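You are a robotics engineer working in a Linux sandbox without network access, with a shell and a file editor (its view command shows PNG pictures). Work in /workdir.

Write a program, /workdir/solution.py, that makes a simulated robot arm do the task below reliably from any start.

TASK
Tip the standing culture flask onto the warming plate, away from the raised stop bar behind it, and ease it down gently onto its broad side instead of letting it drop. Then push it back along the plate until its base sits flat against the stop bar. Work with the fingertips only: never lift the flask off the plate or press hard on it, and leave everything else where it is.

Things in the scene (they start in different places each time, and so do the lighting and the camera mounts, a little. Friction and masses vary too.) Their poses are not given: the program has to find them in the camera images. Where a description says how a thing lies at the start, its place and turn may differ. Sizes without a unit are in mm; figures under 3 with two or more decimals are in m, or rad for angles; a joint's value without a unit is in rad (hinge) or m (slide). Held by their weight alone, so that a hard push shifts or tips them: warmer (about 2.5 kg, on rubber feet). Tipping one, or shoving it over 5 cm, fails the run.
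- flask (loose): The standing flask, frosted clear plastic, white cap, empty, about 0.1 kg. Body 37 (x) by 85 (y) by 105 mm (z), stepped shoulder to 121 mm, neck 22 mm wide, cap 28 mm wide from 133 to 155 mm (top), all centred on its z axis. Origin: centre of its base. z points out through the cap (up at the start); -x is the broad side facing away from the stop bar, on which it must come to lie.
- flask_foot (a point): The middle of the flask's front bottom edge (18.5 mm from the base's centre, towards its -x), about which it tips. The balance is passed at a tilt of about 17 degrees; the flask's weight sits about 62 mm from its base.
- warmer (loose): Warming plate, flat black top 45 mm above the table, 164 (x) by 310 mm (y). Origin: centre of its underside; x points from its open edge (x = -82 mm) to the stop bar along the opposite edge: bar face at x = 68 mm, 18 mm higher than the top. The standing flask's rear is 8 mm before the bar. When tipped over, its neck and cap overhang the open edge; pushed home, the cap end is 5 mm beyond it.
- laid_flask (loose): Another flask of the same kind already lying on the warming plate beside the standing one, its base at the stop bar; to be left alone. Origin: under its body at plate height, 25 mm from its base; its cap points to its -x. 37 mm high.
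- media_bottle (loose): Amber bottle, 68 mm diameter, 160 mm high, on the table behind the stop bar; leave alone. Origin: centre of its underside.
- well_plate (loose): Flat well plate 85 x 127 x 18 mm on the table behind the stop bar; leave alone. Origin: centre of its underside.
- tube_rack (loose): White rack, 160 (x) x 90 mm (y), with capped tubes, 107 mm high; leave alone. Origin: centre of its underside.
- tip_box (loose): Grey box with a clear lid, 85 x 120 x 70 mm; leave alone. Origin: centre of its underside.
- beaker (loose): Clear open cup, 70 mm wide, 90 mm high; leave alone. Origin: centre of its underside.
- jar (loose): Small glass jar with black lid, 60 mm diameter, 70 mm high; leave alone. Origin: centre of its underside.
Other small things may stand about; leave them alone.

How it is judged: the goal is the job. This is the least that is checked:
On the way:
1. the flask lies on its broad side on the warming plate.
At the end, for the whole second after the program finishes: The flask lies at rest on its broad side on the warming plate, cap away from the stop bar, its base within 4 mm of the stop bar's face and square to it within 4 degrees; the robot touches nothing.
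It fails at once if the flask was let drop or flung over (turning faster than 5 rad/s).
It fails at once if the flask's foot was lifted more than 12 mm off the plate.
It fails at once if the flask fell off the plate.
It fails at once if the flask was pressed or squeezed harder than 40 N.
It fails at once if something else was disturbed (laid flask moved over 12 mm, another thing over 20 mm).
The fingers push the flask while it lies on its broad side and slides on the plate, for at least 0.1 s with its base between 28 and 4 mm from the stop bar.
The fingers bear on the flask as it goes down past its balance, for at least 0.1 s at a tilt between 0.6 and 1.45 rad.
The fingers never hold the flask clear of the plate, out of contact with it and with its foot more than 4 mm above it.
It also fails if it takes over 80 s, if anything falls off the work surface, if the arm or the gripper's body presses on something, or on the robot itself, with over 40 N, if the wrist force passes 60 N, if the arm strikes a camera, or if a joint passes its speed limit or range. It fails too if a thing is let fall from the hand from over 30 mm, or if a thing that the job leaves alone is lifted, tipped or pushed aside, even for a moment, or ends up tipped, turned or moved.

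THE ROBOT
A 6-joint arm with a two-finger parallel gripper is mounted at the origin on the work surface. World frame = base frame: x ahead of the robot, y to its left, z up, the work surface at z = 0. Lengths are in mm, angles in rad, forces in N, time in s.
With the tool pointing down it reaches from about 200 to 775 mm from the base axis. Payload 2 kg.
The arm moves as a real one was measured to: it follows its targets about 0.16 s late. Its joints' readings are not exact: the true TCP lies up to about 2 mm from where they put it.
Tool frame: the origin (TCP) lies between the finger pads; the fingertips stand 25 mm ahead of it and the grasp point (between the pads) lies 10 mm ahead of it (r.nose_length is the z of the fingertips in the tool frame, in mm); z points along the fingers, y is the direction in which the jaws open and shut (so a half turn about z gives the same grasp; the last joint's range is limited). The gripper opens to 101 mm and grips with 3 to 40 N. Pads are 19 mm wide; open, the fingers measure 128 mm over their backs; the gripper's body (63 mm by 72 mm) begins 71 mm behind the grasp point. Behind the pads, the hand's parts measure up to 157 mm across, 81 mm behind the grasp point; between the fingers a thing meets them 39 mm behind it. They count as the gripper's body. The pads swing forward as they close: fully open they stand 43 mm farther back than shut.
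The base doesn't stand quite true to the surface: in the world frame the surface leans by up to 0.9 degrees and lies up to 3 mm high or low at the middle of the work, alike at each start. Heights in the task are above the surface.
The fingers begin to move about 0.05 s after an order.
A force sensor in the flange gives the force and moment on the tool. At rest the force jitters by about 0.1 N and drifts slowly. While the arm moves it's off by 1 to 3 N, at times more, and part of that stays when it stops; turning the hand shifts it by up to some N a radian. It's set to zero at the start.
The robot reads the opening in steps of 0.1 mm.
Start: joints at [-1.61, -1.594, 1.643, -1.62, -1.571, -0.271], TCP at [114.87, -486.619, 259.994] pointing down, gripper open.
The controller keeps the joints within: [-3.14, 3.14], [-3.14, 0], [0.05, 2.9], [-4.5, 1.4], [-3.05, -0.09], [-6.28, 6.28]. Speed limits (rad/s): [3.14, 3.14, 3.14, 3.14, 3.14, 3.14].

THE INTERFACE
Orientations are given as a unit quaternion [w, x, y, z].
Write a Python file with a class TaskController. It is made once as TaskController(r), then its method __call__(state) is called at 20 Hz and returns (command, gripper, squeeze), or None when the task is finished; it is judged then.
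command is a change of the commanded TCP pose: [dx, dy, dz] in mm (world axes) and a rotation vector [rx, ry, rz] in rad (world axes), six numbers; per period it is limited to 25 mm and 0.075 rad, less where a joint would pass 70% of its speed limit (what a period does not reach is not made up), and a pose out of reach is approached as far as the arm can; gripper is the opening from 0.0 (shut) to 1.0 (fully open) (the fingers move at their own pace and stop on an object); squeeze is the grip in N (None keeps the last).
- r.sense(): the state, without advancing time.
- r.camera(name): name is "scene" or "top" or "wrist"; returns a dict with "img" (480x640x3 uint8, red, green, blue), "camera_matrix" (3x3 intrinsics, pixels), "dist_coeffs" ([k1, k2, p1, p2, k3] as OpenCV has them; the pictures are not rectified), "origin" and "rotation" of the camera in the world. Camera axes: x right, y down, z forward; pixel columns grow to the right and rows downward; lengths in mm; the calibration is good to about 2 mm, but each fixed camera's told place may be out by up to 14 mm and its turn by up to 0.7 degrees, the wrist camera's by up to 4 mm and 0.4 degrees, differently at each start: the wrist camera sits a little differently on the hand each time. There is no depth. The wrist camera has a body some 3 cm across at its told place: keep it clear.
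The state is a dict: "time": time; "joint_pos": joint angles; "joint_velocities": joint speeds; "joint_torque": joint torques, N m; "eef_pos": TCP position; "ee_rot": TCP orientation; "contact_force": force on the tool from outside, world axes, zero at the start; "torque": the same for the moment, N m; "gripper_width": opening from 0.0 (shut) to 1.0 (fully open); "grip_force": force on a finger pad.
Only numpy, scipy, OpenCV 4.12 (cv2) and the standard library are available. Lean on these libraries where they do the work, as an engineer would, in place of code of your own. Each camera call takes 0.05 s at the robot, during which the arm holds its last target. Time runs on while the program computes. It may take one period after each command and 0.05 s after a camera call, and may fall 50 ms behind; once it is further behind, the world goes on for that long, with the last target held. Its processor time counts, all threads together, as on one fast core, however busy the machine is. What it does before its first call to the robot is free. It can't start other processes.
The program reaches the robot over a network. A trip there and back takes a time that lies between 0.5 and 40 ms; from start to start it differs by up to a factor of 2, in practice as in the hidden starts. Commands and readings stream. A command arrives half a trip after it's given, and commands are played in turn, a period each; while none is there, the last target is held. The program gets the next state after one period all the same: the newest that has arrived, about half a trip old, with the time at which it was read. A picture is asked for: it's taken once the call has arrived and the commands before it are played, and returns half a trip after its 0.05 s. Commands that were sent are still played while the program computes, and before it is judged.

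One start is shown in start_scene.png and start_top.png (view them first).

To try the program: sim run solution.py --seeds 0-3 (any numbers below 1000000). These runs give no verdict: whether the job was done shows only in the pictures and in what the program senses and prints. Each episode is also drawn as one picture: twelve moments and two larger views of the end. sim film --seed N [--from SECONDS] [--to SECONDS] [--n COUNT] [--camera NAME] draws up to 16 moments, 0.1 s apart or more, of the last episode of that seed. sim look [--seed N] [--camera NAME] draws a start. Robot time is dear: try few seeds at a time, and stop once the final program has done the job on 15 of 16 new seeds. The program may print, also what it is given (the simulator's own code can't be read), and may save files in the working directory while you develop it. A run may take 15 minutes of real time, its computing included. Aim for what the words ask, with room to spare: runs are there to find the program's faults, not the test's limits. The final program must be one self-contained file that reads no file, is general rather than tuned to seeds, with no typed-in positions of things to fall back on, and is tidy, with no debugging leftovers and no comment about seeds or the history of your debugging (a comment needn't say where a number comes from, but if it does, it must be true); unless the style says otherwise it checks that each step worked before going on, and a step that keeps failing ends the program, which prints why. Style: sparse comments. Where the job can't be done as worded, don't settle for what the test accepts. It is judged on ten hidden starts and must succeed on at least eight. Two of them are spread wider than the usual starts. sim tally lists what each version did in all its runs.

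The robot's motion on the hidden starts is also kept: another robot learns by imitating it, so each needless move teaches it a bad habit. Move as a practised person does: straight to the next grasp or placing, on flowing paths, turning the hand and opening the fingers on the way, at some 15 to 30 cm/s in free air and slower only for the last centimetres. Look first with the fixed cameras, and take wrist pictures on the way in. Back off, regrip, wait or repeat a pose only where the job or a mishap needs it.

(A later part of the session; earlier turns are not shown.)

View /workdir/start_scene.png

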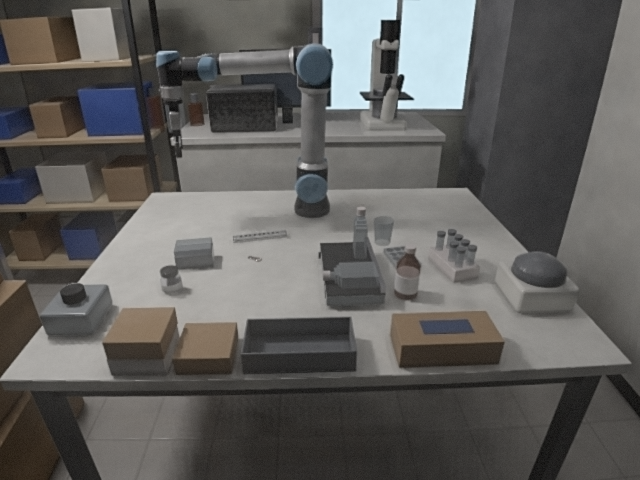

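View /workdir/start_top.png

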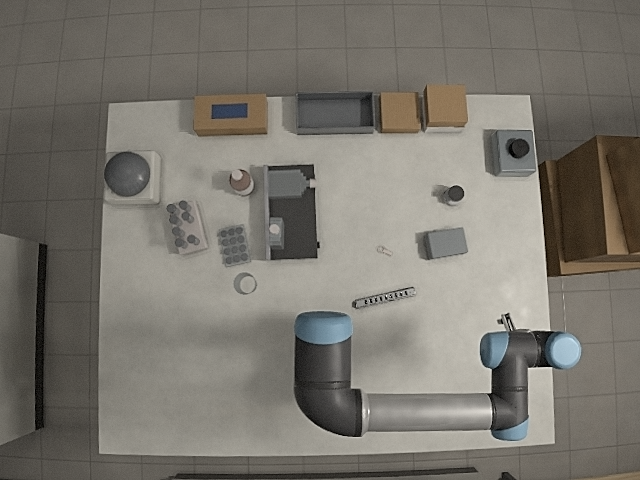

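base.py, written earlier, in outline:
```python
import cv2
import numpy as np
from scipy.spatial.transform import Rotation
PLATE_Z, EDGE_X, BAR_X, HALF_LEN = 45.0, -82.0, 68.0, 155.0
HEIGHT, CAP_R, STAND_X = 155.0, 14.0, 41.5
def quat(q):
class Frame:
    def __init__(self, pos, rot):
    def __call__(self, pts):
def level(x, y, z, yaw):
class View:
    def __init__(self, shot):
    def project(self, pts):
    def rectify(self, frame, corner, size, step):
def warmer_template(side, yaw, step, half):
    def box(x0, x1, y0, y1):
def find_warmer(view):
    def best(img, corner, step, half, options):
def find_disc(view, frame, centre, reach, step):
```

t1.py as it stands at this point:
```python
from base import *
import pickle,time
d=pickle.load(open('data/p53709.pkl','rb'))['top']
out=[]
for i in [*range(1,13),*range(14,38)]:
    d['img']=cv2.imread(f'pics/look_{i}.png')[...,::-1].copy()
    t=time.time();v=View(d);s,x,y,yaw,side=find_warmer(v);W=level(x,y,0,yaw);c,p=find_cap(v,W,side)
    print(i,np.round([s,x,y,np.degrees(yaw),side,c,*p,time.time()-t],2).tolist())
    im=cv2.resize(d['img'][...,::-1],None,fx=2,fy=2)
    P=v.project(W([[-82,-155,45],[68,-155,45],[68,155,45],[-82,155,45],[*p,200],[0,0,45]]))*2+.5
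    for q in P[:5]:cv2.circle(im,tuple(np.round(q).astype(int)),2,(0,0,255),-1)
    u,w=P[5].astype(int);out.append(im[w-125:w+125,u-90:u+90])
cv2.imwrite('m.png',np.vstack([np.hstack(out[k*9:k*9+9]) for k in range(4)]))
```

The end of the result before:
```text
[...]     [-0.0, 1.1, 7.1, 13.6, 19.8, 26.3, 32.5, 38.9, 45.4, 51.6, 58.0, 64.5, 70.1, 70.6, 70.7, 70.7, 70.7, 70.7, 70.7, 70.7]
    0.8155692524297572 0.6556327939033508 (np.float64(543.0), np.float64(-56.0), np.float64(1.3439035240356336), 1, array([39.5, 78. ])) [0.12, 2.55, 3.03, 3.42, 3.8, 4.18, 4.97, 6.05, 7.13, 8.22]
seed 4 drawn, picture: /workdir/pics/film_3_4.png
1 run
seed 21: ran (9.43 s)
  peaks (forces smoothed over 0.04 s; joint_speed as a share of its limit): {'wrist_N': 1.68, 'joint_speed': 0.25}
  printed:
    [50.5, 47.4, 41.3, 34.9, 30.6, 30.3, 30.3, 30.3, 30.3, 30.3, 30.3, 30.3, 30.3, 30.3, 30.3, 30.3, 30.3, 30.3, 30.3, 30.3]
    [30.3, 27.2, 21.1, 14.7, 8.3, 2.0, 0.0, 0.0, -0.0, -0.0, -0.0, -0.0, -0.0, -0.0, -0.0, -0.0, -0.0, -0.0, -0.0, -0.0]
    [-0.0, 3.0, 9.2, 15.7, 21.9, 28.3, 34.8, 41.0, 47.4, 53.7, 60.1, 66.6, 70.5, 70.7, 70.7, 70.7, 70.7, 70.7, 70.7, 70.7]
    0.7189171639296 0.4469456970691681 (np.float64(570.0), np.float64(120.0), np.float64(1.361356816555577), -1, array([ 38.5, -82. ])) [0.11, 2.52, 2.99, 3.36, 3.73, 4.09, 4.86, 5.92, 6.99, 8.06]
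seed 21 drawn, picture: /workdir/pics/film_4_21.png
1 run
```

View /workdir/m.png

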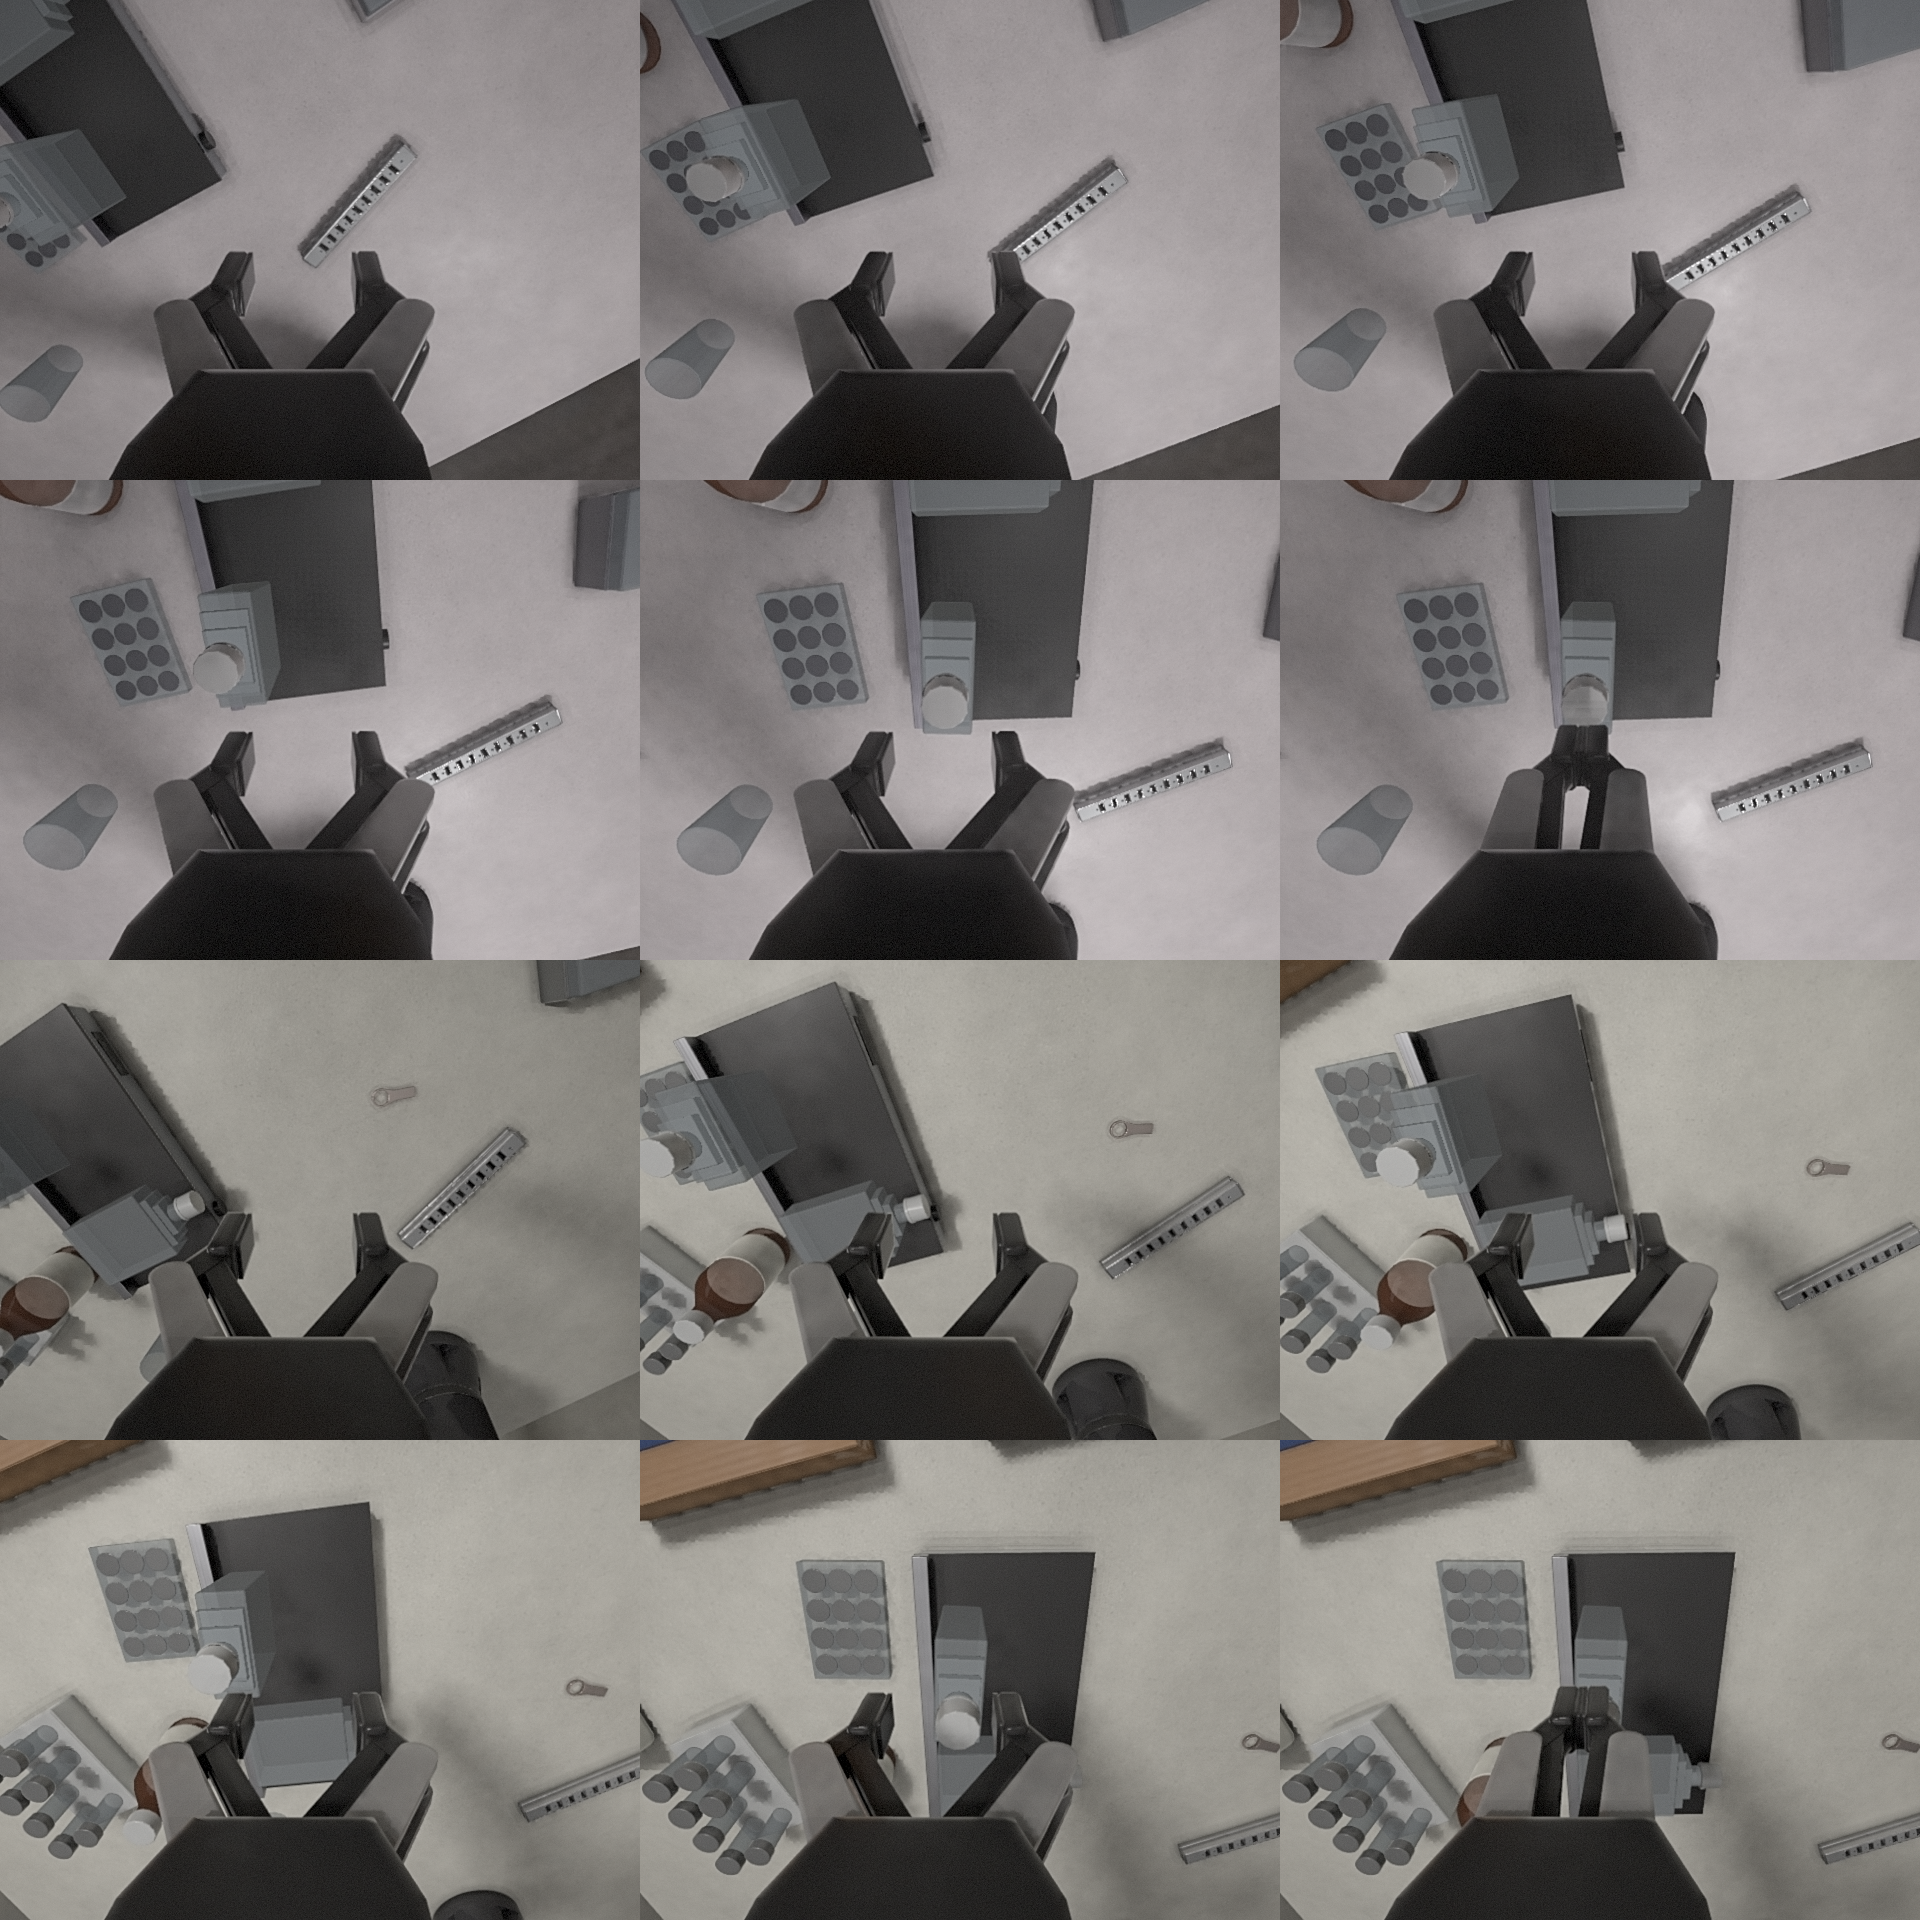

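```bash
cd /workdir; cat > t2.py <<'E'
from base import *
import pickle
np.set_printoptions(precision=3,suppress=True)
rows=[]
for f in ('h1','h-1'):
  d=pickle.load(open(f'data/{f}.pkl','rb'));r=[]
  for k in (6,8,0):
    sh,st=d['shots'][k];v=View(sh);T=Frame(st['eef_pos'],quat(st['ee_rot']))
    print(T.rot.inv().apply(v.origin-T.pos),(T.rot.inv()*quat(sh['rotation'])).as_rotvec(),st['gripper_width']*101,v.K[0],sh.keys())
    w=st['gripper_width']*101/2;z=25-55*(.998-np.sqrt(1-(.058+w/55)**2))
    P=v.project(T([[a*9.5,b*w,z] for a in(1,-1) for b in (1,-1)]))
    im=cv2.resize((255*(sh['img'][...,::-1]/255)**.6).astype(np.uint8),None,fx=3,fy=3,interpolation=cv2.INTER_CUBIC)
    for q in P:cv2.circle(im,tuple(np.round(q*3+1).astype(int)),2,(0,0,255),-1)
    r.append(im[660:1260,400:1400])
  rows.append(np.vstack(r))
cv2.imwrite('m.png',np.hstack(rows))
E
python3 t2.py; for s in $(seq 40 59); do sim look --seed $s --camera wrist; done | sed -n '1p;$p'
```

View /workdir/m.png

```text
[  91.977   12.518 -148.226] [-0.326 -0.324  1.546] 50.53005952380953 [365.883   0.    325.08 ] dict_keys(['img', 'camera_matrix', 'dist_coeffs', 'origin', 'rotation'])
[  91.978   12.531 -148.211] [-0.326 -0.324  1.546] -0.0 [365.883   0.    325.08 ] dict_keys(['img', 'camera_matrix', 'dist_coeffs', 'origin', 'rotation'])
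[  91.978   12.519 -148.22 ] [-0.326 -0.324  1.546] 100.936875 [365.883   0.    325.08 ] dict_keys(['img', 'camera_matrix', 'dist_coeffs', 'origin', 'rotation'])
[  91.978   12.523 -148.222] [-0.326 -0.324  1.546] 50.53005952380953 [365.883   0.    325.08 ] dict_keys(['img', 'camera_matrix', 'dist_coeffs', 'origin', 'rotation'])
[  91.973   12.527 -148.21 ] [-0.326 -0.324  1.546] -0.0 [365.883   0.    325.08 ] dict_keys(['img', 'camera_matrix', 'dist_coeffs', 'origin', 'rotation'])
[  91.971   12.52  -148.214] [-0.326 -0.324  1.546] 100.936875 [365.883   0.    325.08 ] dict_keys(['img', 'camera_matrix', 'dist_coeffs', 'origin', 'rotation'])
picture: /workdir/pics/look_38.png
picture: /workdir/pics/look_57.png
```

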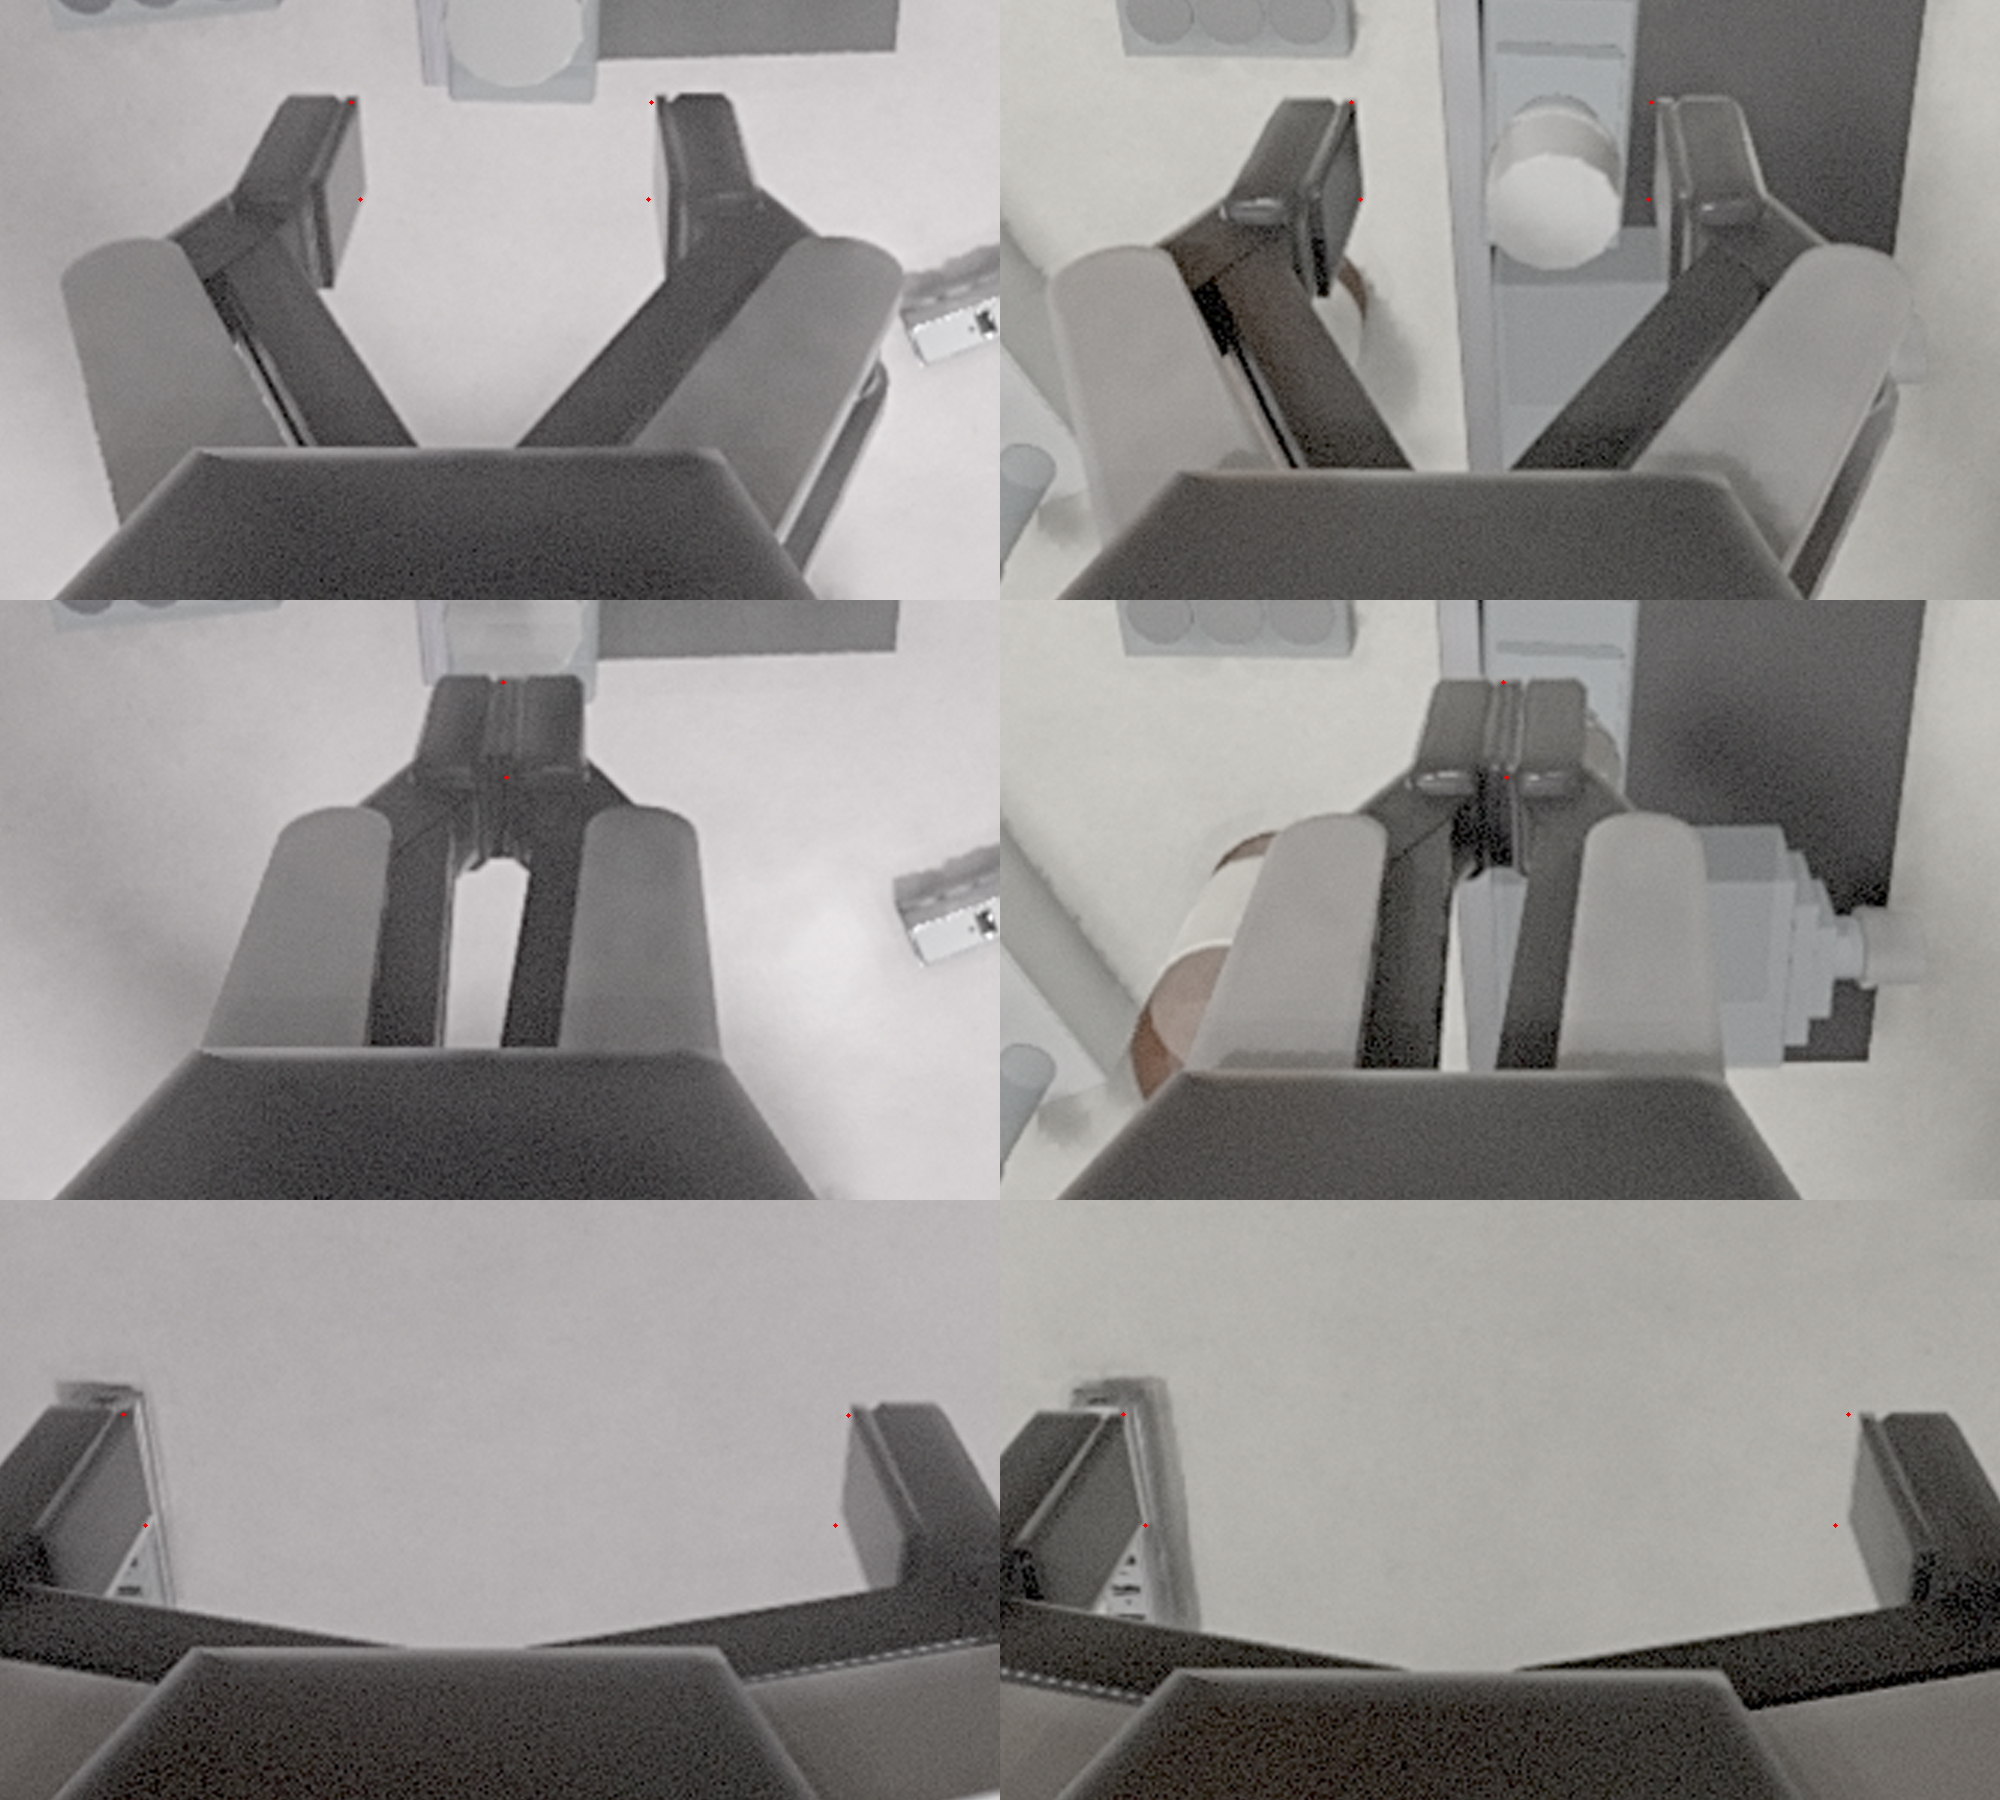

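```bash
cd /workdir; cat > fit.py <<'E'
from base import *
from scipy.optimize import approx_fprime
HALF_T, HALF_W, BODY = 18.5, 42.5, 105.0
HAND_ROW = 243

def chain(corners, spacing):
    starts, steps = [], []
    for a, b in zip(np.array(corners[:-1], float), np.array(corners[1:], float)):
        length = np.linalg.norm(b - a)
        starts.append(np.linspace(a, b, int(length / spacing) + 2)[1:-1])
        steps.append(np.tile((b - a) / length, (len(starts[-1]), 1)))
    starts = np.vstack(starts)
    return np.stack([starts, starts + np.vstack(steps)], 1).reshape(-1, 3)

PLATE_EDGES = chain([[BAR_X-8, -HALF_LEN, 0], [EDGE_X, -HALF_LEN, 0], [EDGE_X, HALF_LEN, 0], [BAR_X-8, HALF_LEN, 0]], 7)
STANDING_EDGES = np.vstack([
    chain([[-HALF_T, HALF_W, 40], [-HALF_T, HALF_W, 0], [-HALF_T, -HALF_W, 0], [HALF_T, -HALF_W, 0]], 4),
    chain([[CAP_R * np.cos(a), CAP_R * np.sin(a), HEIGHT] for a in np.linspace(0, 2 * np.pi, 37)], 2)])

def find_edges(view, pairs, reach):
    px = view.project(pairs).reshape(-1, 2, 2)
    at, along = px[:, 0], px[:, 1] - px[:, 0]
    normal = along[:, ::-1] * [1, -1] / np.linalg.norm(along, axis=1, keepdims=True)
    offsets = np.arange(-reach - 1, reach + 1.1, 0.25)
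    grid = (at[:, None] + offsets[:, None] * normal[:, None]).astype(np.float32)
    profile = cv2.remap(view.smooth, grid, None, cv2.INTER_CUBIC)
    rise = profile[:, 8:] - profile[:, :-8]
    peak = rise.argmax(1)
    seen = np.all((at > reach + 2) & (at < [638 - reach, HAND_ROW]), axis=1)
    found = seen & (rise.max(1) > 0.03) & (peak > 0) & (peak < rise.shape[1] - 1)
    return normal, offsets[4 + peak], found, seen

def fit_edges(views, model, guess, spread, reaches):
    p = np.array(guess, float)
    for reach in reaches:
        rows, misses, count = [], [], 0
        pairs = model(p)
        moved = np.array([model(p + 1e-3 * d)[::2] for d in np.diag(spread)])
        for view in views:
            normal, miss, found, seen = find_edges(view, pairs, reach)
            shift = view.project(moved).reshape(len(p), -1, 2) - view.project(pairs[::2])
            rows.append(1e3 * (shift * normal).sum(2).T[found]); misses.append(miss[found]); count += seen.sum()
        J, miss = np.vstack(rows), np.concatenate(misses)
        step = np.zeros(len(p))
        for scale in np.geomspace(reach, 0.7, 8):
            JW = J.T / (1 + ((miss - J @ step) / scale) ** 2) ** 2 * .5
            step = np.linalg.solve(JW @ J + np.eye(len(p)), JW @ miss - (p - guess) / spread)
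        p += step * spread
    return p, np.sum(np.abs(miss - J @ step) < 1.2) / max(count, 1)

def standing_frames(p):
    plate = Frame(p[:3], Rotation.from_euler("zyx", p[3:6]))
    return plate, Frame(plate([p[6], p[7], 0]), plate.rot * Rotation.from_euler("z", p[8]))
def standing_model(p):
    plate, flask = standing_frames(p)
    return np.vstack([plate(PLATE_EDGES), flask(STANDING_EDGES)])
E
cat > t3.py <<'E'
from fit import *
import pickle,time
np.set_printoptions(precision=2,suppress=True,linewidth=200)
I=[]
for f in ('h1','h-1'):
  d=pickle.load(open(f'data/{f}.pkl','rb'));x,y,yaw,side,c=d['W'];W=level(x,y,45,yaw)
  V=[View(s[0]) for s in d['shots']]
  for v in V:v.smooth=cv2.GaussianBlur(v.log,(0,0),.9)
  for ks in ([2],[3],[4],[5],[6],[3,4],[3,5],[3,4,5,6]):
    t=time.time();sc,c2=find_disc(V[ks[0]],W,[*c,155],(40,40),.7)
    o=W([c2[0]-41.5,c2[1]-c[1],0]);t1=time.time()
    p,q=fit_edges([V[k] for k in ks],standing_model,[*o,yaw,0,0,41.5,c[1],0],np.array([10,10,3,.1,.008,.008,1,10,.05]),(10,5,3))
    P,F=standing_frames(p)
    print(ks,round(sc,2),c2-c,p[:3],np.degrees(p[3:6]),p[6:8],np.degrees(p[8:]),round(q,2),F([0,0,155]),round(t1-t,3),round(time.time()-t1,3))
    if ks==[3,5]:
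      for k in ks:
        im=cv2.resize(d['shots'][k][0]['img'][...,::-1],None,fx=3,fy=3)
        for u in V[k].project(standing_model(p)[::2]):cv2.circle(im,tuple(np.round(u*3+1).astype(int)),1,(0,0,255),-1)
        I.append(im[:850,250:1250])
cv2.imwrite('m.png',np.vstack([np.hstack(I[:2]),np.hstack(I[2:])]))
ref=cv2.imread('pics/look_38.png',0)[285:335,410:470]
print([np.subtract(cv2.minMaxLoc(cv2.matchTemplate(cv2.imread(f'pics/look_{i}.png',0),ref,cv2.TM_CCOEFF_NORMED))[3],(410,285)).tolist() for i in range(38,58)])
E
python3 t3.py
```

View /workdir/m.png

```text
[2] 0.64 [-2.8 -9.1] [552.   -56.37  41.12] [78.38 -0.25  0.51] [41.72 77.1 ] [-2.14] 0.86 [484.2   -1.35 196.32] 0.006 0.006
[3] 0.65 [-2.1 -9.8] [552.48 -56.61  40.98] [78.49 -0.35  0.42] [41.46 76.4 ] [-2.68] 0.93 [484.94  -1.86 195.97] 0.002 0.005
[4] 0.35 [  0.7 -10.5] [553.59 -57.09  41.99] [78.49 -0.02  0.26] [41.04 77.18] [-3.01] 0.81 [486.09  -2.16 197.21] 0.002 0.005
[5] 0.36 [  0.7 -11.9] [553.98 -57.32  41.78] [78.55  0.07  0.2 ] [41.   77.21] [-3.05] 0.85 [486.62  -2.35 197.05] 0.001 0.004
[6] 0.56 [ -2.1 -12.6] [553.7  -57.6   41.25] [78.7  -0.18  0.2 ] [40.5  76.94] [-0.02] 0.7 [485.7   -3.35 196.23] 0.001 0.005
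[3, 4] 0.65 [-2.1 -9.8] [552.89 -56.85  41.55] [78.53 -0.26  0.42] [41.25 76.57] [-3.04] 0.85 [485.33  -2.34 196.65] 0.001 0.007
[3, 5] 0.65 [-2.1 -9.8] [553.21 -57.01  42.05] [78.54 -0.16  0.32] [40.96 76.68] [-3.02] 0.85 [485.75  -2.49 197.17] 0.002 0.008
[3, 4, 5, 6] 0.65 [-2.1 -9.8] [553.54 -57.17  41.94] [78.56 -0.18  0.31] [41.14 76.95] [-3.08] 0.77 [485.8   -2.42 197.03] 0.002 0.012
[2] 0.29 [-1.4  7. ] [553.5  111.02  46.1 ] [78.72  0.03  0.03] [ 42.   -92.83] [-1.73] 0.58 [652.84 133.95 201.06] 0.002 0.005
[3] 0.57 [-7.  28.7] [541.57 114.74  44.31] [78.67 -0.18  0.03] [ 42.15 -78.98] [-3.08] 0.65 [626.81 140.46 199.59] 0.002 0.005
[4] 0.41 [-6.3 29.4] [540.65 114.17  45.53] [78.62  0.03 -0.16] [ 41.98 -80.19] [-3.94] 0.73 [627.61 139.95 200.42] 0.002 0.005
[5] 0.42 [-15.4  10.5] [555.59 110.57  43.98] [78.65  0.04  0.07] [ 41.19 -83.46] [-1.43] 0.58 [645.62 134.36 198.95] 0.002 0.005
[6] 0.8 [-8.4 29.4] [532.92 115.06  44.32] [78.63  0.02  0.04] [ 41.21 -87.77] [-2.1] 0.43 [627.15 138.06 199.3 ] 0.002 0.005
[3, 4] 0.57 [-7.  28.7] [539.99 114.77  45.4 ] [78.44 -0.06 -0.04] [ 42.03 -80.7 ] [-3.91] 0.67 [627.31 139.87 200.48] 0.002 0.007
[3, 5] 0.57 [-7.  28.7] [540.04 114.9   45.76] [78.41 -0.25  0.1 ] [ 41.99 -80.8 ] [-3.12] 0.55 [626.93 139.52 201.19] 0.002 0.007
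[3, 4, 5, 6] 0.57 [-7.  28.7] [540.76 114.51  46.18] [78.5  -0.07 -0.02] [ 41.81 -80.3 ] [-3.84] 0.56 [627.6  139.52 201.28] 0.002 0.014
[[0, 0], [12, 0], [5, 2], [10, -4], [5, 6], [7, 5], [10, -4], [6, -4], [3, -7], [14, -2], [14, 2], [4, -4], [5, 5], [7, -2], [2, -1], [9, -1], [12, -5], [12, 0], [6, -3], [7, -2]]
```

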